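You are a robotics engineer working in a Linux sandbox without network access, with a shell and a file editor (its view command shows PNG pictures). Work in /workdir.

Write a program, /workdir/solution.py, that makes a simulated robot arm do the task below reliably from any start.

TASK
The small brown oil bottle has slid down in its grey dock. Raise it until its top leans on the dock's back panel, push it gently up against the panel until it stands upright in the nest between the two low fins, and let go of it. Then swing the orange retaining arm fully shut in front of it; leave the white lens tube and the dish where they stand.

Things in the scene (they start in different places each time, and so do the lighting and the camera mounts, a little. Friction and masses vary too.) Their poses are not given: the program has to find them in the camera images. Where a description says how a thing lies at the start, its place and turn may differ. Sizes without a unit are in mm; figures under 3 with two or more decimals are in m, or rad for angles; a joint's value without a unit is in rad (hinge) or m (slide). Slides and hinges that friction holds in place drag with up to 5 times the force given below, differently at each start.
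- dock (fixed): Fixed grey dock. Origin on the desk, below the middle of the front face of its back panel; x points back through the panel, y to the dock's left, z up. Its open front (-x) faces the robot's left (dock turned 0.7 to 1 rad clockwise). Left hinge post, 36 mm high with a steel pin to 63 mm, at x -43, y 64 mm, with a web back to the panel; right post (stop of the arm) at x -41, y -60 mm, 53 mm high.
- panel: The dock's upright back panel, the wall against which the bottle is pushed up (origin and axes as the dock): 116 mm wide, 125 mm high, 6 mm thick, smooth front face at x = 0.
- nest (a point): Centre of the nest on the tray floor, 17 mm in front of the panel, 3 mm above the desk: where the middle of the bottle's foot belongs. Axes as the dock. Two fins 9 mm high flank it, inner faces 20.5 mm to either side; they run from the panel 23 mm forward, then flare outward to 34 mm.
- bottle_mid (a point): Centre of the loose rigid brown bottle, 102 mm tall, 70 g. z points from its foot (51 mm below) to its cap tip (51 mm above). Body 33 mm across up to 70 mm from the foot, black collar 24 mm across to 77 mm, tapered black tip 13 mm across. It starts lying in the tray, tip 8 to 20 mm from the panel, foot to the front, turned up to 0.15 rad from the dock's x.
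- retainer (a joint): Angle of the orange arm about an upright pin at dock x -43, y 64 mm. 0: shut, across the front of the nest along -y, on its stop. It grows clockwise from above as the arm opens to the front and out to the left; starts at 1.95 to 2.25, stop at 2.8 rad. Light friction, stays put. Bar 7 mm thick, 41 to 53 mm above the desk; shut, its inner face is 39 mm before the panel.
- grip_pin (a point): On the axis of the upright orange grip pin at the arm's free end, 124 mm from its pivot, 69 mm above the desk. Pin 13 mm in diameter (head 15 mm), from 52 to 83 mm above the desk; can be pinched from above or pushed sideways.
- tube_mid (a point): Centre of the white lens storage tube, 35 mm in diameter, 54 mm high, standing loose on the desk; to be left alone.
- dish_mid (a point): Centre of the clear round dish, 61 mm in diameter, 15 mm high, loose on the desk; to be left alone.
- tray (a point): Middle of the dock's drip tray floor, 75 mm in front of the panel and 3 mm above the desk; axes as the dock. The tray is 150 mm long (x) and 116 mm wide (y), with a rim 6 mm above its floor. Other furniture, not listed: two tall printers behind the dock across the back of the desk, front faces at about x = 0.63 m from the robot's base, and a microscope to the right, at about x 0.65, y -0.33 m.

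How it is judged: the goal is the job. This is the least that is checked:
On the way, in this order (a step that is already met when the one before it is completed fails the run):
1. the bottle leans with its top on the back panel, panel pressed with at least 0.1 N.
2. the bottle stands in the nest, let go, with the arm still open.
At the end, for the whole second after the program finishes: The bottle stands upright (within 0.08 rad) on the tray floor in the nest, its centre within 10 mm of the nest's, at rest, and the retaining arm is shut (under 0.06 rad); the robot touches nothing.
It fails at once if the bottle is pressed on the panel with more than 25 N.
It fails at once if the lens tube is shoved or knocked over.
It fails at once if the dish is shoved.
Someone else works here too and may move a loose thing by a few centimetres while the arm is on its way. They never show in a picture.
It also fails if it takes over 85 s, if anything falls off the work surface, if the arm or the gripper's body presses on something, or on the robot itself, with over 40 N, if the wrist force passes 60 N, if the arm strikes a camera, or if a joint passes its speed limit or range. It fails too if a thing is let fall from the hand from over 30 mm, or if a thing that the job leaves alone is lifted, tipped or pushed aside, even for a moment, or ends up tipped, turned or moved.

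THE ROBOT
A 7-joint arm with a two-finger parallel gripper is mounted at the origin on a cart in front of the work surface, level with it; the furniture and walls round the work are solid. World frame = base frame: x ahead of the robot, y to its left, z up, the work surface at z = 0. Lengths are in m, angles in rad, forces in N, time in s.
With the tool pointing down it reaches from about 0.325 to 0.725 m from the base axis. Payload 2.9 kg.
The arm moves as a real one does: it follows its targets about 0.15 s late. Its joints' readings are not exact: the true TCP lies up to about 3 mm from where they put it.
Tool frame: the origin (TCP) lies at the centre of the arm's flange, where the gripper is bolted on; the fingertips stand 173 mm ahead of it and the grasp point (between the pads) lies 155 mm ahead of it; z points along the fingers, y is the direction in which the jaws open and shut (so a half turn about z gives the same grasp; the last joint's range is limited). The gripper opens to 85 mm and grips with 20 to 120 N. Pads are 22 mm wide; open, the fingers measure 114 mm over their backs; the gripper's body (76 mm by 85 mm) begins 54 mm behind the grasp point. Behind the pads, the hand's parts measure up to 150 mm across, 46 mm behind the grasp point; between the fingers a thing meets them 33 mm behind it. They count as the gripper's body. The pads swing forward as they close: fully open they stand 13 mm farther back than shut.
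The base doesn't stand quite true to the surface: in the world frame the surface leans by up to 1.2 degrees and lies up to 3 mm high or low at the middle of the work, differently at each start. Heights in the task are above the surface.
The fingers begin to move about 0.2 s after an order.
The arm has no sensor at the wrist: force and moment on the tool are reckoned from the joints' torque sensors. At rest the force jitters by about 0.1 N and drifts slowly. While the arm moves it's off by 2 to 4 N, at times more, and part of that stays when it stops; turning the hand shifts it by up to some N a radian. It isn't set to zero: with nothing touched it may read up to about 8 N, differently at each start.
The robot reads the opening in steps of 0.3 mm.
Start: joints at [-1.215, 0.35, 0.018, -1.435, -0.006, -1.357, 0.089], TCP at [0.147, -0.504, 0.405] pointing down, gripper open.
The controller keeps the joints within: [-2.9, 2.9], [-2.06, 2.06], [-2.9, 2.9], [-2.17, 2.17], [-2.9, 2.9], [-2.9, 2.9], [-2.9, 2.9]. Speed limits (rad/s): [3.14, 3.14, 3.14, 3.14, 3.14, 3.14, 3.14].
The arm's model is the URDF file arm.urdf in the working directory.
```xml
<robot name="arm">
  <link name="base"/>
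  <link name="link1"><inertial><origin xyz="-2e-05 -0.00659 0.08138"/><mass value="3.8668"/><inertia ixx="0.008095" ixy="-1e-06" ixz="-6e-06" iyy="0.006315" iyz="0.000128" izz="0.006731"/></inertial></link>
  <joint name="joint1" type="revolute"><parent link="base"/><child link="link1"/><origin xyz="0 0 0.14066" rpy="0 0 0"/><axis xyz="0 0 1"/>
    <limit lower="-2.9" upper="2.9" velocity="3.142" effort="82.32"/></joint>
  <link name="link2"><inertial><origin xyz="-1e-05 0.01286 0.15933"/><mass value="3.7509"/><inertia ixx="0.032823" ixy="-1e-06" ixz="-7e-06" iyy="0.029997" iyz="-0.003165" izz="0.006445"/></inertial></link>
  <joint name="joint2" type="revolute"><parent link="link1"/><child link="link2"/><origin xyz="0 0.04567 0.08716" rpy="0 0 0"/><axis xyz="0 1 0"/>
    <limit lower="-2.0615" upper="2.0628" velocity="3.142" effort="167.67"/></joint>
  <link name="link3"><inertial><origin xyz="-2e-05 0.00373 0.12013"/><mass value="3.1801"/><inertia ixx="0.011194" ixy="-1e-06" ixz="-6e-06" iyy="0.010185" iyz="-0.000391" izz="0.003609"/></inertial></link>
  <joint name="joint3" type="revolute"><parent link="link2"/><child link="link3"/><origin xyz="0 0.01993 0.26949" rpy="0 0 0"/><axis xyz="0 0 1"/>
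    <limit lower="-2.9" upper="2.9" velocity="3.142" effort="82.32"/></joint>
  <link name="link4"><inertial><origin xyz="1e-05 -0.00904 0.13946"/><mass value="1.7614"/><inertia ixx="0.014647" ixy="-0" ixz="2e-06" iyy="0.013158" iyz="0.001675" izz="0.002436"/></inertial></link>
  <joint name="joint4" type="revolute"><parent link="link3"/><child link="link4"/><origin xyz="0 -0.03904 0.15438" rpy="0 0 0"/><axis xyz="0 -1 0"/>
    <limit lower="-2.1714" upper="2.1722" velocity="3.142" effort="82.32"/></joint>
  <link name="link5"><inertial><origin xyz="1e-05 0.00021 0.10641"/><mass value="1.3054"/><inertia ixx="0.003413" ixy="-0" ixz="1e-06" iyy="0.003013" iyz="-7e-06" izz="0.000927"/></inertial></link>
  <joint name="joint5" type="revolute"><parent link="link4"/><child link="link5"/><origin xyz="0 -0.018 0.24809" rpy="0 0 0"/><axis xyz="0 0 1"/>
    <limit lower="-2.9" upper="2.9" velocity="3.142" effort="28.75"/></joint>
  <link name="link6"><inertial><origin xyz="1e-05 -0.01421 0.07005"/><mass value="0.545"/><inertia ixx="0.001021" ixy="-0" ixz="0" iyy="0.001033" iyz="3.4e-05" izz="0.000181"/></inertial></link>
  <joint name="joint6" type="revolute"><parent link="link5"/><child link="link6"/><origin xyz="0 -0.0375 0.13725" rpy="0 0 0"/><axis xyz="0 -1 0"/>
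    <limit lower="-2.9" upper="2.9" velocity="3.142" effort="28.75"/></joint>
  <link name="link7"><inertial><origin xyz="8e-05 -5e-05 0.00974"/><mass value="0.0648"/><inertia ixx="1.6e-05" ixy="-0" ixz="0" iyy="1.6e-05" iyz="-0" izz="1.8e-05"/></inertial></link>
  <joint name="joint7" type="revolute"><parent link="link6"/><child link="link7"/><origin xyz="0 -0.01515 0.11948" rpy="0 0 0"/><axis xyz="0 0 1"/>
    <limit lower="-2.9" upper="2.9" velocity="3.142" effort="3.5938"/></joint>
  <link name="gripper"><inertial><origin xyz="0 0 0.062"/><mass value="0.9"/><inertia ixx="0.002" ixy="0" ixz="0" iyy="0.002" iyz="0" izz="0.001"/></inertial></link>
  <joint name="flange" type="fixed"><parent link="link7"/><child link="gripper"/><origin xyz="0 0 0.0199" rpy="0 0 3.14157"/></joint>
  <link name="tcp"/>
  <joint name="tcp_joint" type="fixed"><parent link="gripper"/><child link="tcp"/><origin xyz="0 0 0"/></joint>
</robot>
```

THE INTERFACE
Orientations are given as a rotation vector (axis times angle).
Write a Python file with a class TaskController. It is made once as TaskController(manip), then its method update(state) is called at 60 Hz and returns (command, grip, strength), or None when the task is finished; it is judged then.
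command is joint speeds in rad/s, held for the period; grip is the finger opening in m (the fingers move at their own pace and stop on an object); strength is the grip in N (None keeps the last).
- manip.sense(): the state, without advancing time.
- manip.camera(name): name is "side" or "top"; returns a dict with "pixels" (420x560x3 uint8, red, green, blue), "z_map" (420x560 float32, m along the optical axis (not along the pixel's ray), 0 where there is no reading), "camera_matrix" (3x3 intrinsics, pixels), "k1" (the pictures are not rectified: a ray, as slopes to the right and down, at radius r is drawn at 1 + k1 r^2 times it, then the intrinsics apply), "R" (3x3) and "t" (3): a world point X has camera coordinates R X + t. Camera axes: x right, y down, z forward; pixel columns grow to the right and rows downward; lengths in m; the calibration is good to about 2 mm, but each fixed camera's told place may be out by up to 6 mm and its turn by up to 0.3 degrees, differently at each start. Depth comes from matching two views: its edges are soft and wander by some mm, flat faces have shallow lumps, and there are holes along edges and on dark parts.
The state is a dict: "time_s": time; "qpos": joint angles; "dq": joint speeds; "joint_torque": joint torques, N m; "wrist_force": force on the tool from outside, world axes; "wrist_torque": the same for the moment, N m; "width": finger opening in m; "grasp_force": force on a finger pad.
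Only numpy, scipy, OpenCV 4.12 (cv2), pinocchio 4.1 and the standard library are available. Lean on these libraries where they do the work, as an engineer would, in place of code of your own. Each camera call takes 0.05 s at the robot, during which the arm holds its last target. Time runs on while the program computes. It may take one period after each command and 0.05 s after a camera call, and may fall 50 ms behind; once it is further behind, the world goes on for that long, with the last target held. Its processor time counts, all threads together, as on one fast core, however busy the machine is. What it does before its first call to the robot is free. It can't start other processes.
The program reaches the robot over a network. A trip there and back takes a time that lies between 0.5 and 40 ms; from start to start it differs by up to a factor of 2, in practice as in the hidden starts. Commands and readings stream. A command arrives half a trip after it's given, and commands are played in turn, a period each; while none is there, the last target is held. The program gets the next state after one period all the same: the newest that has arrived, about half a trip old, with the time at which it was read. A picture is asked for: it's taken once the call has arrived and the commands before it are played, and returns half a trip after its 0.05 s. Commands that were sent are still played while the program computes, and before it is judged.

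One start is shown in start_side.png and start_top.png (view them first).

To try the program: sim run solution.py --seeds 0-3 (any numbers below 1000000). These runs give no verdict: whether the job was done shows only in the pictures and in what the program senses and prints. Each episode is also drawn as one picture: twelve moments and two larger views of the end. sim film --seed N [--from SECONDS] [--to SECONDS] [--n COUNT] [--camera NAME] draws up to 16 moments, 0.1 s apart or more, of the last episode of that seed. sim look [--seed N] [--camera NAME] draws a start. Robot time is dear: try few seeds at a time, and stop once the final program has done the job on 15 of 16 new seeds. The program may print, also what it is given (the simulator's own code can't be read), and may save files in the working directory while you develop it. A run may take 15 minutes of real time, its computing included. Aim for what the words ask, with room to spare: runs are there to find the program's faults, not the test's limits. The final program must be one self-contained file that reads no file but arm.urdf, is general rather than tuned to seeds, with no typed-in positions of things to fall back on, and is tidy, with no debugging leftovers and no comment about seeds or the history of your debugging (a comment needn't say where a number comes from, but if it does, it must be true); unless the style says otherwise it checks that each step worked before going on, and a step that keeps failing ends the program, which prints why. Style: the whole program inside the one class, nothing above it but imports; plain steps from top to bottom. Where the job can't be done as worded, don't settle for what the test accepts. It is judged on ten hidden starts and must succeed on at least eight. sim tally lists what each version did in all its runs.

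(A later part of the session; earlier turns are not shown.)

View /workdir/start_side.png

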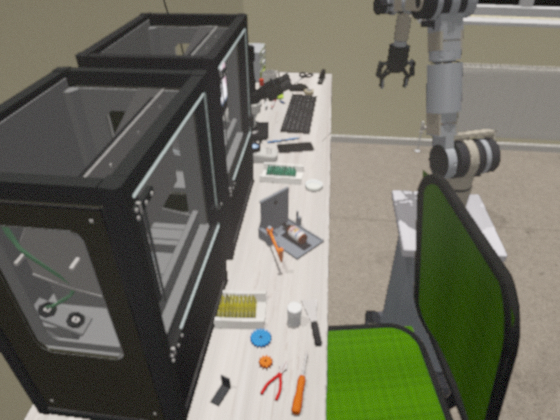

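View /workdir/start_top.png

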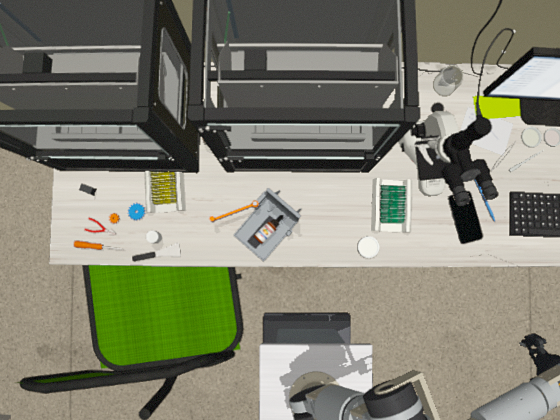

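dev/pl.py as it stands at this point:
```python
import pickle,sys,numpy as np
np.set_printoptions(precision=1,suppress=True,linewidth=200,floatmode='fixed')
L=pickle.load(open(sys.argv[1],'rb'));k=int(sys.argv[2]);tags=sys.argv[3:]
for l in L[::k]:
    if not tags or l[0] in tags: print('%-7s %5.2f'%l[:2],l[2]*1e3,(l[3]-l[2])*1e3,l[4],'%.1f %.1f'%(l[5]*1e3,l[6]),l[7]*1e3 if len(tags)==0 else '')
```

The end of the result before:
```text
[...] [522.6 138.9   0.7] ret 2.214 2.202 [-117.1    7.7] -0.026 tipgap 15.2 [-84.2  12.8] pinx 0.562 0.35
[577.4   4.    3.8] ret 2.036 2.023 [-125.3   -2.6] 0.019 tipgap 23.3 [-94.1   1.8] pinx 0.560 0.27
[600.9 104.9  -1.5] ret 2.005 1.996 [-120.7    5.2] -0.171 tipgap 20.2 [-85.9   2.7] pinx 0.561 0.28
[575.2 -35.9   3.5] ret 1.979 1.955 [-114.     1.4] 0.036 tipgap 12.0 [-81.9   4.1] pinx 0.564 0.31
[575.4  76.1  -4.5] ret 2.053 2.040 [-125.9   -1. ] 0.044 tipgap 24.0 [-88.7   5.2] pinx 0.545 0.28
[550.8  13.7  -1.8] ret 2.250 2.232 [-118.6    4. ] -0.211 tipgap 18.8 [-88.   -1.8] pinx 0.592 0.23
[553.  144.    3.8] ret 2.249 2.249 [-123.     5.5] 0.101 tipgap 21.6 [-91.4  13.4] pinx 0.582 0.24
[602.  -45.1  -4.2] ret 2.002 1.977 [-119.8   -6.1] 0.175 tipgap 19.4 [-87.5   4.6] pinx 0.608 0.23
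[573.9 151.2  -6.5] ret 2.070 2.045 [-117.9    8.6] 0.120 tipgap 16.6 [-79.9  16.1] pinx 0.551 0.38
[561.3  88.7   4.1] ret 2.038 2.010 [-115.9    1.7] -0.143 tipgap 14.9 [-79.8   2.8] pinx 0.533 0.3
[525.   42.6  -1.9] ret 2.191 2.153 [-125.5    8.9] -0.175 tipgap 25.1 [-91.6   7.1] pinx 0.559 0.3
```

```bash
cd /workdir; cat > dev/pl.py <<'E'
import pickle,sys,numpy as np
np.set_printoptions(precision=1,suppress=True,linewidth=200,floatmode='fixed')
L=pickle.load(open(sys.argv[1],'rb'))['log'];k=int(sys.argv[2]);t0,t1=map(float,sys.argv[3:5])
for l in L[::k]:
    if t0<=l[1]<=t1: print('%-29s %5.2f'%l[:2],l[2]*1e3,(l[3]-l[2])*1e3,'F',l[4],'w %.1f %.1f'%(l[5]*1e3,l[6]))
E
sim run dev/w.py --seeds 0
```

```text
seed 0: ran (31.4 s, 0.29 s of it while the program computed)
  peaks (forces smoothed over 0.04 s; joint_speed as a share of its limit): {'wrist_N': 11.71, 'joint_speed': 0.65}
  printed:
        retainer_angle top 2.214380259022456
        fit_lying_bottle top (array([-0.1171,  0.0075]), np.float64(-0.0057199265990225305))
        bottle_mark side [-0.0842  0.013 ]
    0.0 go_to_dock
    3.5 touch_panel
       shift 2 5.1
       shift 0 4.9
       shift 1 -4.2
    15.6 grasp_bottle
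        bottle_mark side [-0.0827  0.0124]
    20.9 lean_bottle
    Stopped at 29.6 s: the bottle slipped out of the fingers.
    /workdir/data/run_521_132.pkl
seed 0 drawn, picture: /workdir/pics/film_14_0.png
1 run
```

```bash
cd /workdir; python3 dev/pl.py data/run_521_132.pkl 8 3 32
```

```text
go_to_doc                      3.08 [  63.4 -105.6  203.8] [-24.0  31.3  -9.9] F [ 7.7 -4.2 -6.4] w 0.0 0.0
go_to_doc                      3.22 [ 42.4 -81.7 198.5] [-20.2  24.5  -8.8] F [ 8.1 -5.0 -5.4] w 0.0 0.0
go_to_doc                      3.35 [ 24.2 -63.0 193.9] [-14.4  17.2  -7.2] F [ 8.1 -4.9 -5.5] w 0.0 0.0
go_to_doc                      3.48 [ 10.5 -49.7 190.2] [-7.0  9.3 -5.1] F [ 6.7 -4.8 -5.2] w 0.0 0.0
touch_pan/move/follow          3.62 [  4.2 -41.1 187.7] [-1.2  1.1 -4.1] F [ 7.6 -4.5 -6.5] w 0.0 0.0
touch_pan/move/follow          3.75 [  2.2 -37.2 184.9] [ 0.8 -2.8 -8.0] F [ 7.4 -4.0 -6.6] w 0.0 0.0
touch_pan/move/follow          3.88 [  4.9 -35.5 180.2] [ -1.9  -4.5 -13.5] F [ 8.4 -4.4 -5.9] w 0.0 0.0
touch_pan/move/follow          4.02 [  4.9 -35.2 170.7] [ -1.9  -4.8 -15.2] F [ 7.1 -4.0 -5.5] w 0.0 0.0
touch_pan/move/follow          4.15 [  4.1 -37.4 158.5] [ -1.1  -2.6 -12.5] F [ 7.5 -3.4 -5.6] w 0.0 0.0
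touch_pan/move/follow          4.28 [  3.5 -38.9 147.8] [-0.5 -1.1 -7.3] F [ 8.4 -3.1 -6.2] w 0.0 0.0
touch_pan/touch/settle         4.42 [  3.0 -39.8 141.1] [-0.0 -0.2 -1.1] F [ 8.0 -3.8 -7.2] w 0.0 0.0
touch_pan/touch/settle         4.55 [  2.9 -40.1 139.0] [0.1 0.1 1.0] F [ 8.4 -3.7 -6.3] w 0.0 0.0
touch_pan/touch/settle         4.68 [  2.9 -40.2 138.7] [0.1 0.2 1.3] F [ 8.3 -3.9 -6.2] w 0.0 0.0
touch_pan/touch/settle         4.82 [  2.9 -40.2 138.7] [0.1 0.2 1.3] F [ 8.4 -3.8 -6.3] w 0.0 0.0
touch_pan/touch/settle         4.95 [  2.9 -40.2 138.7] [0.1 0.2 1.3] F [ 8.3 -3.8 -6.3] w 0.0 0.0
touch_pan/touch                5.08 [  2.9 -40.2 138.7] [0.1 0.2 0.7] F [ 8.4 -3.8 -6.2] w 0.0 0.0
touch_pan/touch                5.22 [  2.7 -40.2 138.7] [ 0.3  0.2 -0.9] F [ 8.5 -3.8 -6.1] w 0.0 0.0
touch_pan/touch                5.35 [  2.9 -40.9 138.8] [ 0.1  0.9 -2.6] F [ 8.3 -3.7 -6.1] w 0.0 0.0
touch_pan/touch                5.48 [  2.9 -41.2 137.3] [ 0.1  1.2 -2.7] F [ 8.5 -3.7 -6.3] w 0.0 0.0
touch_pan/touch                5.62 [  2.9 -40.9 135.5] [ 0.1  0.9 -2.5] F [ 8.4 -4.0 -6.2] w 0.0 0.0
touch_pan/touch                5.75 [  2.9 -40.5 133.8] [ 0.1  0.5 -2.4] F [ 8.8 -3.8 -6.2] w 0.0 0.0
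touch_pan/touch                5.88 [  3.0 -40.1 132.2] [ 0.0  0.1 -2.4] F [ 8.6 -3.7 -6.3] w 0.0 0.0
touch_pan/touch                6.02 [  3.1 -39.8 130.8] [-0.1 -0.2 -2.6] F [ 8.5 -3.7 -6.3] w 0.0 0.0
touch_pan/touch/relax          6.15 [  3.1 -39.6 130.1] [-0.1 -0.4 -2.7] F [ 7.7 -3.4  0.9] w 0.0 3.7
touch_pan/move/follow          6.28 [  3.1 -39.6 124.9] [-1.0 -0.4  0.4] F [ 7.3 -3.6  3.8] w 0.0 5.1
touch_pan/move/follow          6.42 [  3.1 -39.6 125.0] [-4.6 -0.4  7.8] F [ 9.3 -3.5  3.1] w 0.0 4.8
touch_pan/move/follow          6.55 [  1.6 -42.8 125.6] [-6.2  2.8 13.7] F [ 8.5 -3.9 -7.6] w 0.0 0.0
touch_pan/move/follow          6.68 [ -1.5 -42.8 133.7] [-4.0  2.8  6.1] F [ 7.8 -3.4 -6.4] w 0.0 0.0
touch_pan/move/follow          6.82 [ -6.7 -40.1 139.3] [-1.7  0.1 -0.8] F [ 7.4 -4.1 -7.3] w 0.0 0.0
touch_pan/move/follow          6.95 [ -8.9 -36.4 142.5] [-3.8 -3.6 -5.9] F [ 7.9 -3.8 -5.4] w 0.0 0.0
touch_pan/move/follow          7.08 [-13.5 -36.5 140.9] [-4.2 -3.5 -6.4] F [ 8.1 -4.0 -5.5] w 0.0 0.0
touch_pan/move/follow          7.22 [-19.0 -36.7 138.5] [-3.5 -3.3 -6.2] F [ 7.7 -3.2 -4.8] w 0.0 0.0
touch_pan/move/follow          7.35 [-26.7 -36.0 137.3] [ 0.5 -4.0 -6.5] F [ 9.4 -3.8 -4.8] w 0.0 0.0
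touch_pan/move/follow          7.48 [-32.6 -34.7 137.7] [ 4.7 -5.3 -7.6] F [ 9.8 -3.5 -4.5] w 0.0 0.0
touch_pan/move/follow          7.62 [-34.6 -34.8 136.7] [ 7.0 -5.2 -8.1] F [ 8.5 -2.4 -3.9] w 0.0 0.0
touch_pan/move/follow          7.75 [-31.0 -37.2 133.0] [ 4.1 -2.8 -8.7] F [ 8.3 -2.3 -4.2] w 0.0 0.0
touch_pan/move/follow          7.88 [-25.8 -39.1 128.3] [ -0.1  -0.9 -10.0] F [ 8.2 -2.7 -2.7] w 0.0 0.0
touch_pan/move/follow          8.02 [-24.3 -39.1 122.2] [ -0.5  -0.9 -10.6] F [ 8.2 -3.3 -2.2] w 0.0 0.0
touch_pan/move/follow          8.15 [-25.1 -38.0 115.2] [ 1.3 -2.0 -9.5] F [ 7.8 -3.1 -1.9] w 0.0 0.0
touch_pan/move/follow          8.28 [-27.7 -37.0 108.6] [ 4.6 -3.0 -7.3] F [ 7.1 -4.3 -0.7] w 0.0 0.0
touch_pan/touch/settle         8.42 [-27.3 -36.9 103.7] [ 4.4 -3.1 -3.7] F [ 7.0 -4.7 -0.8] w 0.0 0.0
touch_pan/touch/settle         8.55 [-26.1 -37.5 101.5] [ 3.2 -2.5 -1.5] F [ 6.7 -3.7 -0.8] w 0.0 0.0
touch_pan/touch                8.68 [-23.3 -39.7 100.4] [ 0.6 -0.3 -0.4] F [ 7.1 -4.2 -1.1] w 0.0 0.0
touch_pan/touch                8.82 [-21.6 -40.9  99.9] [0.5 0.9 0.1] F [ 6.4 -3.8 -1.2] w 0.0 0.0
touch_pan/touch                8.95 [-18.0 -42.1  99.9] [-1.5  2.1  0.1] F [ 6.8 -4.2 -1.0] w 0.0 0.0
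touch_pan/touch                9.08 [-16.8 -42.3  98.9] [-1.1  2.3  1.1] F [ 6.7 -4.7 -0.9] w 0.0 0.0
touch_pan/touch                9.22 [-15.2 -42.6  98.2] [-1.1  2.6  1.8] F [ 6.9 -4.6 -0.7] w 0.0 0.0
touch_pan/touch                9.35 [-13.6 -42.8  97.5] [-1.1  2.8  2.5] F [ 7.0 -4.0 -0.6] w 0.0 0.0
touch_pan/touch                9.48 [-12.0 -42.9  97.8] [-1.1  2.9  2.2] F [ 7.1 -4.1 -1.1] w 0.0 0.0
touch_pan/touch                9.62 [-10.5 -42.8  98.7] [-1.0  2.8  1.3] F [ 7.2 -4.4 -1.1] w 0.0 0.0
touch_pan/touch                9.75 [ -8.8 -42.8  99.2] [-1.1  2.8  0.8] F [ 7.6 -4.8 -1.2] w 0.0 0.0
touch_pan/touch                9.88 [ -7.5 -42.5  99.2] [-0.8  2.5  0.8] F [ 7.7 -4.7 -0.9] w 0.0 0.0
touch_pan/touch               10.02 [ -6.0 -42.3  99.2] [-0.7  2.3  0.8] F [ 7.7 -5.2 -0.6] w 0.0 0.0
touch_pan/touch               10.15 [ -4.5 -42.2  99.1] [-0.6  2.2  0.9] F [ 7.4 -4.3 -0.4] w 0.0 0.0
touch_pan/touch               10.28 [ -3.0 -42.2  99.1] [-0.5  2.2  0.9] F [ 5.4 -4.8  0.5] w 0.0 1.6
touch_pan/touch/relax         10.42 [ -2.9 -42.1  99.0] [-1.0  2.1  1.0] F [ 0.4 -8.2  4.2] w -0.0 3.6
touch_pan/move/follow         10.55 [ -7.9 -42.1  99.0] [-4.2  2.1  1.0] F [ 0.6 -8.0  3.5] w -0.0 3.5
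touch_pan/move/follow         10.68 [ -8.5 -41.6  99.0] [-10.1   1.6   1.0] F [ 8.2 -4.2 -0.5] w 0.0 0.0
touch_pan/move/follow         10.82 [-12.1 -42.6  98.7] [-10.8   2.6   1.3] F [ 8.1 -4.3 -0.1] w 0.0 0.0
touch_pan/move/follow         10.95 [-18.6 -41.6  99.3] [-4.3  0.6  0.7] F [ 7.5 -3.9 -1.2] w 0.0 0.0
touch_pan/move/follow         11.08 [-24.6 -40.3  99.8] [ 1.7 -4.0  0.2] F [ 7.7 -4.5 -2.1] w 0.0 0.0
touch_pan/move/follow         11.22 [-27.0 -40.6 101.4] [ 4.1 -8.8 -1.4] F [ 6.8 -5.7 -2.9] w 0.0 0.0
touch_pan/move/follow         11.35 [-27.2 -44.4 101.8] [  4.3 -11.3  -1.8] F [ 5.4 -6.1 -3.2] w 0.0 0.0
touch_pan/move/follow         11.48 [-27.2 -50.3 101.8] [  4.3 -12.2  -1.8] F [ 5.6 -6.2 -4.1] w 0.0 0.0
touch_pan/move/follow         11.62 [-27.2 -56.8 101.8] [  4.4 -12.5  -1.8] F [ 4.2 -6.5 -3.7] w 0.0 0.0
touch_pan/move/follow         11.75 [-27.3 -63.5 101.8] [  4.4 -12.0  -1.8] F [ 4.4 -6.9 -5.1] w 0.0 0.0
touch_pan/move/follow         11.88 [-27.3 -69.8 101.8] [  4.4 -10.8  -1.8] F [ 3.6 -6.4 -6.4] w 0.0 0.0
touch_pan/move/follow         12.02 [-27.2 -75.2 101.8] [ 4.3 -8.8 -1.8] F [ 3.0 -7.1 -7.9] w 0.0 0.0
touch_pan/move/follow         12.15 [-27.2 -78.9 101.8] [ 4.3 -6.1 -1.8] F [ 2.0 -5.9 -7.8] w 0.0 0.0
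touch_pan/move/follow         12.28 [-26.3 -81.7 101.8] [ 7.0 -3.3 -1.8] F [ 0.2 -6.4 -8.1] w 0.0 0.0
touch_pan/move/follow         12.42 [-22.1 -84.1 100.7] [10.3 -0.9 -0.7] F [-0.4 -7.0 -8.0] w 0.0 0.0
touch_pan/move/follow         12.55 [-14.0 -85.4 100.1] [10.9  0.4 -0.1] F [ 0.3 -5.9 -7.7] w 0.0 0.0
touch_pan/move/follow         12.68 [ -4.7 -86.0  99.7] [9.0 1.0 0.3] F [ 0.6 -6.2 -8.1] w 0.0 0.0
touch_pan/move/follow         12.82 [  3.4 -86.2  99.6] [4.5 1.2 0.4] F [ 0.5 -5.3 -8.0] w 0.0 0.0
touch_pan/touch/settle        12.95 [  8.6 -86.3  99.6] [-0.6  1.3  0.4] F [ 1.2 -6.0 -7.7] w 0.0 0.0
touch_pan/touch/settle        13.08 [ 11.2 -86.6  99.7] [-3.2  1.6  0.3] F [ 1.3 -5.6 -7.3] w 0.0 0.0
touch_pan/touch/settle        13.22 [ 11.0 -86.3  99.8] [-3.0  1.3  0.2] F [ 1.4 -5.8 -7.5] w 0.0 0.0
touch_pan/touch/settle        13.35 [  9.0 -85.4  99.7] [-1.0  0.4  0.3] F [ 1.5 -6.7 -7.3] w 0.0 0.0
touch_pan/touch               13.48 [  6.3 -84.2  99.6] [1.7 0.6 0.4] F [ 0.9 -7.2 -7.4] w 0.0 0.0
touch_pan/touch               13.62 [  2.0 -82.4  98.6] [6.0 0.4 1.4] F [ 1.2 -7.2 -7.3] w 0.0 0.0
touch_pan/touch               13.75 [  3.4 -81.9  98.8] [4.6 1.5 1.2] F [ 1.7 -6.7 -7.9] w 0.0 0.0
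touch_pan/touch               13.88 [  4.6 -80.0  99.5] [3.4 1.2 0.5] F [ 1.0 -6.6 -7.6] w 0.0 0.0
touch_pan/touch               14.02 [  5.4 -78.3 100.0] [2.6 1.1 0.0] F [ 0.7 -6.9 -7.6] w 0.0 0.0
touch_pan/touch               14.15 [  5.8 -76.5 100.3] [ 2.2  0.9 -0.3] F [ 0.4 -7.0 -7.7] w 0.0 0.0
touch_pan/touch               14.28 [  6.0 -74.8 100.7] [ 2.0  0.8 -0.7] F [ 0.5 -7.2 -7.5] w 0.0 0.0
touch_pan/touch               14.42 [  6.0 -73.3 101.1] [ 2.0  0.9 -1.1] F [ 0.4 -8.2 -7.4] w 0.0 0.6
touch_pan/touch/relax         14.55 [  6.0 -73.2 101.2] [ 2.0  1.6 -1.2] F [ -2.9 -13.4  -4.6] w 0.0 2.9
touch_pan/move/follow         14.68 [  6.0 -69.0 101.2] [ 1.1 -1.0 -1.2] F [ -3.5 -13.8  -4.9] w -0.0 3.1
touch_pan/move/follow         14.82 [  6.0 -69.0 101.2] [-2.5 -6.6 -1.2] F [ -0.3 -13.6  -7.4] w 0.0 3.2
touch_pan/move/follow         14.95 [  5.5 -70.9  99.8] [-5.1 -9.6  0.2] F [ 1.1 -6.3 -8.1] w -0.0 0.0
touch_pan/move/follow         15.08 [  3.6 -77.3  99.0] [-5.7 -3.3  1.5] F [ 1.2 -7.1 -7.5] w -0.0 0.0
touch_pan/move/follow         15.22 [ -1.1 -79.2 100.5] [-10.8   0.3   2.5] F [ 1.7 -7.5 -7.2] w -0.0 0.0
touch_pan/move/follow         15.35 [-10.5 -81.1 101.7] [-14.5   4.5   4.5] F [ 1.9 -7.1 -7.8] w -0.0 0.0
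touch_pan/move/follow         15.48 [-23.3 -79.7 104.4] [-12.7   5.0   4.6] F [ 1.1 -8.0 -7.8] w -0.0 0.0
grasp_bot/move/follow         15.62 [-37.2 -75.7 107.8] [-2.8  1.7  2.2] F [ 2.4 -6.3 -7.6] w -0.0 0.0
grasp_bot/move/follow         15.75 [-43.3 -73.7 109.6] [ 2.4  1.7 -0.1] F [ 2.2 -5.6 -8.3] w -0.0 0.0
grasp_bot/move/follow         15.88 [-44.0 -71.5 111.0] [ 0.8  4.2 -2.7] F [ 1.3 -6.5 -8.3] w 7.1 0.0
grasp_bot/move/follow         16.02 [-46.1 -66.2 110.5] [-0.5  5.9 -3.9] F [ 0.8 -6.6 -7.8] w 27.2 0.0
grasp_bot/move/follow         16.15 [-48.6 -59.2 109.5] [-2.1  7.4 -4.9] F [ 1.6 -7.4 -7.7] w 47.0 0.0
grasp_bot/move/follow         16.28 [-52.3 -51.5 107.4] [-3.0  9.4 -5.2] F [ 2.2 -7.9 -6.5] w 52.1 0.0
grasp_bot/move/follow         16.42 [-55.8 -46.2 103.6] [-4.4 14.1 -3.9] F [ 3.5 -8.7 -6.9] w 52.1 0.0
grasp_bot/move/follow         16.55 [-59.5 -39.5 100.8] [-5.5 17.5 -3.5] F [ 4.6 -6.2 -6.2] w 52.1 0.0
grasp_bot/move/follow         16.68 [-63.1 -32.2  98.8] [-6.4 19.6 -3.9] F [ 4.9 -7.1 -6.8] w 52.1 0.0
grasp_bot/move/follow         16.82 [-66.8 -23.2  99.8] [-6.7 18.7 -6.9] F [ 6.4 -6.4 -6.7] w 52.1 0.0
grasp_bot/move/follow         16.95 [-70.1 -15.7  98.3] [-6.5 17.7 -7.0] F [ 8.3 -6.7 -6.4] w 52.1 0.0
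grasp_bot/move/follow         17.08 [-74.6  -6.6  96.4] [-4.0 12.7 -6.1] F [ 7.4 -5.1 -4.0] w 52.1 0.0
grasp_bot/settle              17.22 [-78.0   3.0  94.9] [-1.2  4.3 -4.9] F [ 7.7 -4.2 -5.9] w 52.1 0.0
grasp_bot/settle              17.35 [-72.5   4.4  94.3] [-6.7  2.9 -4.3] F [11.9 -4.6 -5.6] w 52.1 0.0
grasp_bot/settle              17.48 [-78.5   6.8  92.6] [-0.6  0.5 -2.6] F [10.1 -5.3 -6.5] w 52.1 0.0
grasp_bot/settle              17.62 [-84.2   8.8  89.9] [ 5.0 -1.5  0.1] F [ 9.3 -5.2 -7.9] w 52.1 0.0
grasp_bot/settle              17.75 [-84.7   8.7  88.6] [ 5.5 -1.4  1.4] F [ 8.6 -5.7 -7.5] w 52.1 0.0
grasp_bot/settle              17.88 [-82.0   9.4  88.7] [ 2.8 -2.1  1.3] F [ 8.2 -5.3 -7.5] w 52.1 0.0
grasp_bot/move/follow         18.20 [-78.8   8.0  87.2] [-0.3 -0.7  1.6] F [ 7.9 -4.3 -6.9] w 52.1 0.0
grasp_bot/move/follow         18.33 [-75.2   7.1  87.1] [-3.9  0.2 -2.2] F [ 9.8 -4.4 -6.8] w 52.1 0.0
grasp_bot/move/follow         18.47 [-76.0   7.4  86.7] [-3.1 -0.1 -7.9] F [ 9.5 -4.4 -6.2] w 52.1 0.0
grasp_bot/move/follow         18.60 [-79.3   8.5  82.2] [  0.2  -1.1 -11.2] F [ 9.5 -4.2 -5.6] w 52.1 0.0
grasp_bot/move/follow         18.73 [-82.9   8.7  73.3] [  3.8  -1.3 -11.2] F [ 7.7 -4.3 -6.5] w 52.1 0.0
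grasp_bot/move/follow         18.87 [-80.8   7.5  63.5] [  1.7  -0.2 -11.0] F [ 9.1 -4.1 -6.0] w 52.1 0.0
grasp_bot/move/follow         19.00 [-79.5   6.9  53.6] [  0.3   0.4 -10.7] F [ 9.6 -4.2 -6.1] w 52.1 0.0
grasp_bot/move/follow         19.13 [-78.8   6.7  43.9] [ -0.4   0.6 -10.2] F [ 9.3 -3.2 -6.0] w 52.1 0.0
grasp_bot/move/follow         19.27 [-78.6   6.7  34.6] [-0.6  0.6 -9.1] F [ 8.4 -3.3 -6.0] w 52.1 0.0
grasp_bot/move/follow         19.40 [-78.6   6.8  26.3] [-0.6  0.6 -7.4] F [ 8.5 -4.4 -6.7] w 52.1 0.0
grasp_bot/move/follow         19.53 [-78.6   6.9  19.5] [-0.5  0.4 -5.1] F [ 8.4 -3.1 -5.9] w 52.1 0.0
grasp_bot/move/follow         19.67 [-78.8   7.0  14.6] [-0.4  0.3 -2.1] F [ 7.8 -2.8 -5.4] w 52.1 0.0
grasp_bot/settle              19.80 [-78.9   6.9  12.1] [-0.2  0.4  0.4] F [ 8.1 -2.8 -5.2] w 52.1 0.0
grasp_bot/settle              19.93 [-79.1   6.8  11.5] [-0.1  0.5  1.0] F [ 8.0 -3.0 -5.3] w 52.1 0.0
grasp_bot/settle              20.07 [-79.1   6.8  11.5] [-0.0  0.5  1.0] F [ 8.1 -2.9 -5.1] w 52.1 0.0
grasp_bot/settle              20.20 [-79.1   6.8  11.5] [-0.0  0.5  1.0] F [ 8.2 -2.9 -5.0] w 52.1 0.0
grasp_bot/settle              20.33 [-79.1   6.8  11.5] [-0.0  0.5  1.0] F [ 8.1 -2.9 -5.1] w 52.1 0.0
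grasp_bot/close_fin           20.47 [-79.1   6.8  11.5] [-0.0  0.5  1.0] F [ 8.2 -3.0 -5.1] w 52.1 0.0
grasp_bot/close_fin           20.60 [-79.1   6.5  11.6] [-0.0  0.8  0.9] F [ 8.2 -2.9 -5.1] w 52.1 0.0
grasp_bot/close_fin           20.73 [-79.0   7.2  12.0] [-0.1  0.2  0.5] F [ 8.2 -2.7 -5.4] w 35.1 0.0
lean_bott/move/follow         20.87 [-79.3   7.6  12.3] [ 0.2 -0.2  0.2] F [ 8.7 -3.0 -4.0] w 31.7 20.4
lean_bott/move/follow         21.00 [-79.4   7.6  12.3] [-0.4 -0.3  2.8] F [ 8.3 -2.9 -4.9] w 31.7 20.4
lean_bott/move/follow         21.13 [-80.2   7.2  13.4] [-0.7  0.1  6.3] F [ 8.2 -3.2 -6.7] w 31.7 20.3
lean_bott/move/follow         21.27 [-80.4   7.6  18.5] [-1.6 -0.3  5.1] F [ 8.2 -3.1 -6.0] w 31.7 20.3
lean_bott/move/follow         21.40 [-81.3   7.9  23.4] [-0.8 -0.6  1.1] F [ 7.7 -3.1 -5.6] w 31.7 20.3
lean_bott/move/follow         21.53 [-81.7   7.8  25.5] [ 0.2 -0.7 -0.5] F [ 7.5 -3.0 -6.4] w 31.7 20.3
lean_bott/move/follow         21.67 [-82.1   7.4  26.2] [ 1.8 -0.5 -0.4] F [ 7.6 -2.8 -7.3] w 31.7 20.3
lean_bott/move/follow         21.80 [-79.2   9.2  28.5] [ 0.6 -2.9 -1.5] F [ 7.5 -2.2 -5.9] w 31.7 20.3
lean_bott/move/follow         21.93 [-75.9   9.3  29.9] [-0.5 -3.5 -1.4] F [ 7.8 -3.1 -5.5] w 31.7 20.3
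lean_bott/move/follow         22.07 [-74.3   9.1  32.9] [ 0.3 -4.0 -2.7] F [ 7.7 -3.4 -5.4] w 31.7 20.3
lean_bott/move/follow         22.20 [-72.9   9.2  35.9] [ 1.6 -4.7 -3.8] F [ 7.9 -3.6 -5.9] w 31.7 20.3
lean_bott/move/follow         22.33 [-71.6   8.6  37.4] [ 3.1 -4.8 -3.4] F [ 7.9 -3.3 -5.4] w 31.7 20.3
lean_bott/move/follow         22.47 [-71.5   9.3  38.7] [ 5.7 -6.3 -2.8] F [ 7.7 -3.0 -4.7] w 31.7 20.3
lean_bott/move/follow         22.60 [-71.0   8.8  40.0] [ 7.9 -6.5 -2.2] F [ 7.9 -3.5 -4.4] w 31.7 20.3
lean_bott/move/follow         22.73 [-68.2   7.7  41.5] [ 7.6 -6.0 -2.0] F [ 8.2 -3.4 -4.8] w 31.7 20.3
lean_bott/move/follow         22.87 [-65.8   6.8  42.8] [ 7.4 -5.8 -1.8] F [ 6.9 -2.8 -3.6] w 31.7 20.3
lean_bott/move/follow         23.00 [-63.5   6.0  44.0] [ 7.0 -5.4 -1.7] F [ 7.9 -3.7 -2.5] w 31.7 20.3
lean_bott/move/follow         23.13 [-61.5   5.3  45.0] [ 6.3 -5.0 -1.7] F [ 7.9 -3.7 -2.6] w 31.7 20.3
lean_bott/move/follow         23.27 [-59.2   4.1  45.6] [ 4.9 -4.1 -1.8] F [ 6.3 -3.9 -2.6] w 31.7 20.3
lean_bott/touch/settle        23.40 [-53.6   0.5  45.7] [-0.6 -0.5 -1.8] F [ 7.3 -3.8 -2.3] w 31.7 20.3
lean_bott/touch/settle        23.53 [-52.1  -1.4  44.4] [-2.1  1.4 -0.5] F [ 6.7 -3.6 -2.0] w 31.7 20.3
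lean_bott/touch/settle        23.67 [-53.6  -1.6  43.1] [-0.6  1.6  0.8] F [ 7.5 -4.1 -2.1] w 31.7 20.3
lean_bott/touch/settle        23.80 [-53.9  -1.6  42.5] [-0.3  1.6  1.4] F [ 7.5 -4.1 -1.9] w 31.7 20.3
lean_bott/touch/settle        23.93 [-53.0  -1.8  42.3] [-1.2  1.8  1.6] F [ 7.3 -4.0 -2.4] w 31.7 20.3
lean_bott/touch               24.07 [-52.4  -2.0  42.3] [-1.8  2.0  1.4] F [ 7.4 -4.1 -2.6] w 31.7 20.3
lean_bott/touch               24.20 [-52.8  -2.0  42.0] [-1.4  2.0  0.7] F [ 7.7 -3.6 -2.3] w 31.7 20.3
lean_bott/touch               24.33 [-54.2  -1.3  41.3] [-0.0  1.3  0.3] F [ 8.2 -4.3 -2.3] w 31.7 20.3
lean_bott/touch               24.47 [-55.1   1.3  41.3] [ 0.9 -1.3 -0.7] F [ 7.9 -4.0 -1.9] w 31.7 20.3
lean_bott/touch               24.60 [-54.9   1.1  40.5] [ 0.7 -1.1 -1.0] F [ 7.4 -4.2 -1.9] w 31.7 20.3
lean_bott/touch               24.73 [-54.6   0.6  39.7] [ 0.3 -0.6 -1.3] F [ 7.0 -4.6 -1.7] w 31.7 20.3
lean_bott/touch               24.87 [-54.4   0.4  38.8] [ 0.2 -0.4 -1.4] F [ 6.9 -4.5 -1.9] w 31.7 20.3
lean_bott/touch               25.00 [-54.4   0.3  37.8] [ 0.1 -0.3 -1.5] F [ 7.1 -4.4 -1.8] w 31.7 20.3
lean_bott/touch               25.13 [-54.3   0.3  36.7] [ 0.1 -0.3 -1.5] F [ 7.1 -4.2 -2.1] w 31.7 20.3
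lean_bott/touch               25.27 [-54.3   0.2  35.7] [ 0.1 -0.2 -1.5] F [ 7.2 -4.5 -2.2] w 31.7 20.3
lean_bott/touch               25.40 [-54.0   0.2  34.9] [-0.2 -0.2 -1.9] F [ 7.4 -4.4 -0.6] w 31.7 20.4
lean_bott/touch/relax         25.53 [-53.5   0.4  34.5] [-0.7 -0.4 -2.0] F [ 7.4 -4.5  2.3] w 31.7 20.4
lean_bott/move/follow         25.67 [-52.7   0.1  34.2] [-1.6 -0.1 -0.2] F [ 7.0 -4.6  2.5] w 31.7 20.4
lean_bott/move/follow         25.80 [-53.2   0.1  34.3] [-1.1 -0.1  1.7] F [ 7.8 -4.8  3.4] w 31.7 20.4
lean_bott/touch/settle        25.93 [-54.1  -0.1  34.7] [-0.1  0.1  1.9] F [ 7.9 -4.1  0.8] w 31.7 20.1
lean_bott/touch/settle        26.07 [-55.1  -0.2  35.0] [0.8 0.2 1.6] F [ 7.3 -4.2 -0.7] w 31.7 20.1
lean_bott/touch/settle        26.20 [-56.2   0.1  35.8] [ 1.9 -0.1  0.8] F [ 7.7 -4.6 -1.5] w 31.7 20.1
lean_bott/touch/settle        26.33 [-57.0   0.5  36.5] [ 2.8 -0.5  0.1] F [ 7.3 -4.4 -1.9] w 31.7 20.1
lean_bott/touch/settle        26.47 [-55.3   0.1  36.8] [ 1.1 -0.1 -0.2] F [ 7.6 -4.7 -2.0] w 31.7 20.1
lean_bott/touch               26.60 [-54.0  -0.2  36.8] [ 0.6  0.2 -0.2] F [ 7.3 -5.1 -2.1] w 31.7 20.1
lean_bott/touch               26.73 [-51.9   0.1  37.5] [-0.5 -0.1 -1.0] F [ 7.5 -5.2 -2.3] w 31.7 20.1
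lean_bott/touch               26.87 [-51.0   0.3  37.5] [-0.3 -0.3 -0.9] F [ 7.5 -5.3 -2.4] w 31.7 20.1
lean_bott/touch               27.00 [-49.9   0.0  37.4] [-0.3 -0.0 -0.8] F [ 7.2 -5.1 -2.2] w 31.7 20.1
lean_bott/touch               27.13 [-48.9  -0.0  37.4] [-0.3  0.0 -0.8] F [ 7.5 -4.9 -2.5] w 31.7 20.1
lean_bott/touch               27.27 [-47.9  -0.0  37.3] [-0.2  0.0 -0.7] F [ 7.3 -4.5 -2.5] w 31.7 20.1
lean_bott/touch               27.40 [-46.8  -0.0  37.3] [-0.2  0.0 -0.7] F [ 7.5 -4.2 -2.6] w 31.7 20.1
lean_bott/touch               27.53 [-45.8  -0.0  37.3] [-0.2  0.0 -0.7] F [ 7.3 -4.3 -2.2] w 31.7 20.1
lean_bott/touch               27.67 [-44.7  -0.0  37.3] [-0.2  0.0 -0.7] F [ 7.0 -4.4 -2.4] w 31.7 20.1
lean_bott/touch               27.80 [-44.1   0.0  37.2] [ 0.2 -0.0 -0.6] F [ 6.2 -4.6 -2.6] w 31.7 20.1
lean_bott/touch               27.93 [-43.3   0.1  37.1] [ 0.5 -0.1 -0.5] F [ 5.1 -4.7 -2.8] w 31.7 20.0
lean_bott/touch               28.07 [-42.4   0.2  37.0] [ 0.7 -0.2 -0.4] F [ 4.4 -4.6 -3.0] w 31.7 20.0
lean_bott/touch               28.20 [-41.4   0.2  37.0] [ 0.8 -0.2 -0.4] F [ 3.3 -4.6 -3.0] w 31.7 18.6
lean_bott/touch/relax         28.33 [-40.7   0.3  37.1] [-0.2 -0.3 -0.5] F [ 1.8 -4.4 -3.1] w 31.1 19.6
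lean_bott/ease_sque           28.47 [-40.5   0.2  37.0] [-0.7 -0.2 -0.4] F [ 1.7 -4.2 -3.1] w 31.1 19.6
lean_bott/ease_sque           28.60 [-40.5   0.2  37.0] [-0.7 -0.2 -0.4] F [ 1.8 -4.1 -3.2] w 31.1 19.6
lean_bott/ease_sque           28.73 [-40.5   0.2  37.0] [-0.7 -0.2 -0.4] F [ 1.8 -4.1 -3.2] w 31.1 19.6
lean_bott/move/follow         28.87 [-39.3  -0.2  37.3] [-1.8  0.2 -0.8] F [ 6.3 -4.3 -2.5] w 31.7 1.9
lean_bott/move/follow         29.00 [-39.2  -0.3  37.4] [-1.4  0.3 -2.2] F [ 6.6 -4.2 -1.7] w 32.0 0.0
lean_bott/move/follow         29.13 [-37.8  -0.2  37.8] [-2.2  0.2 -3.9] F [ 7.1 -4.5 -1.3] w 32.0 0.0
lean_bott/wait                29.27 [-37.1  -0.3  37.5] [-2.7  0.3 -3.9] F [ 7.2 -4.5 -1.7] w 32.0 0.0
lean_bott/wait                29.40 [-37.6  -0.0  36.9] [-2.3  0.0 -3.3] F [ 7.3 -4.7 -1.7] w 32.0 0.1
lean_bott/wait                29.53 [-38.0   0.3  36.5] [-1.8 -0.3 -2.9] F [ 7.2 -4.7 -1.8] w 32.0 0.1
```

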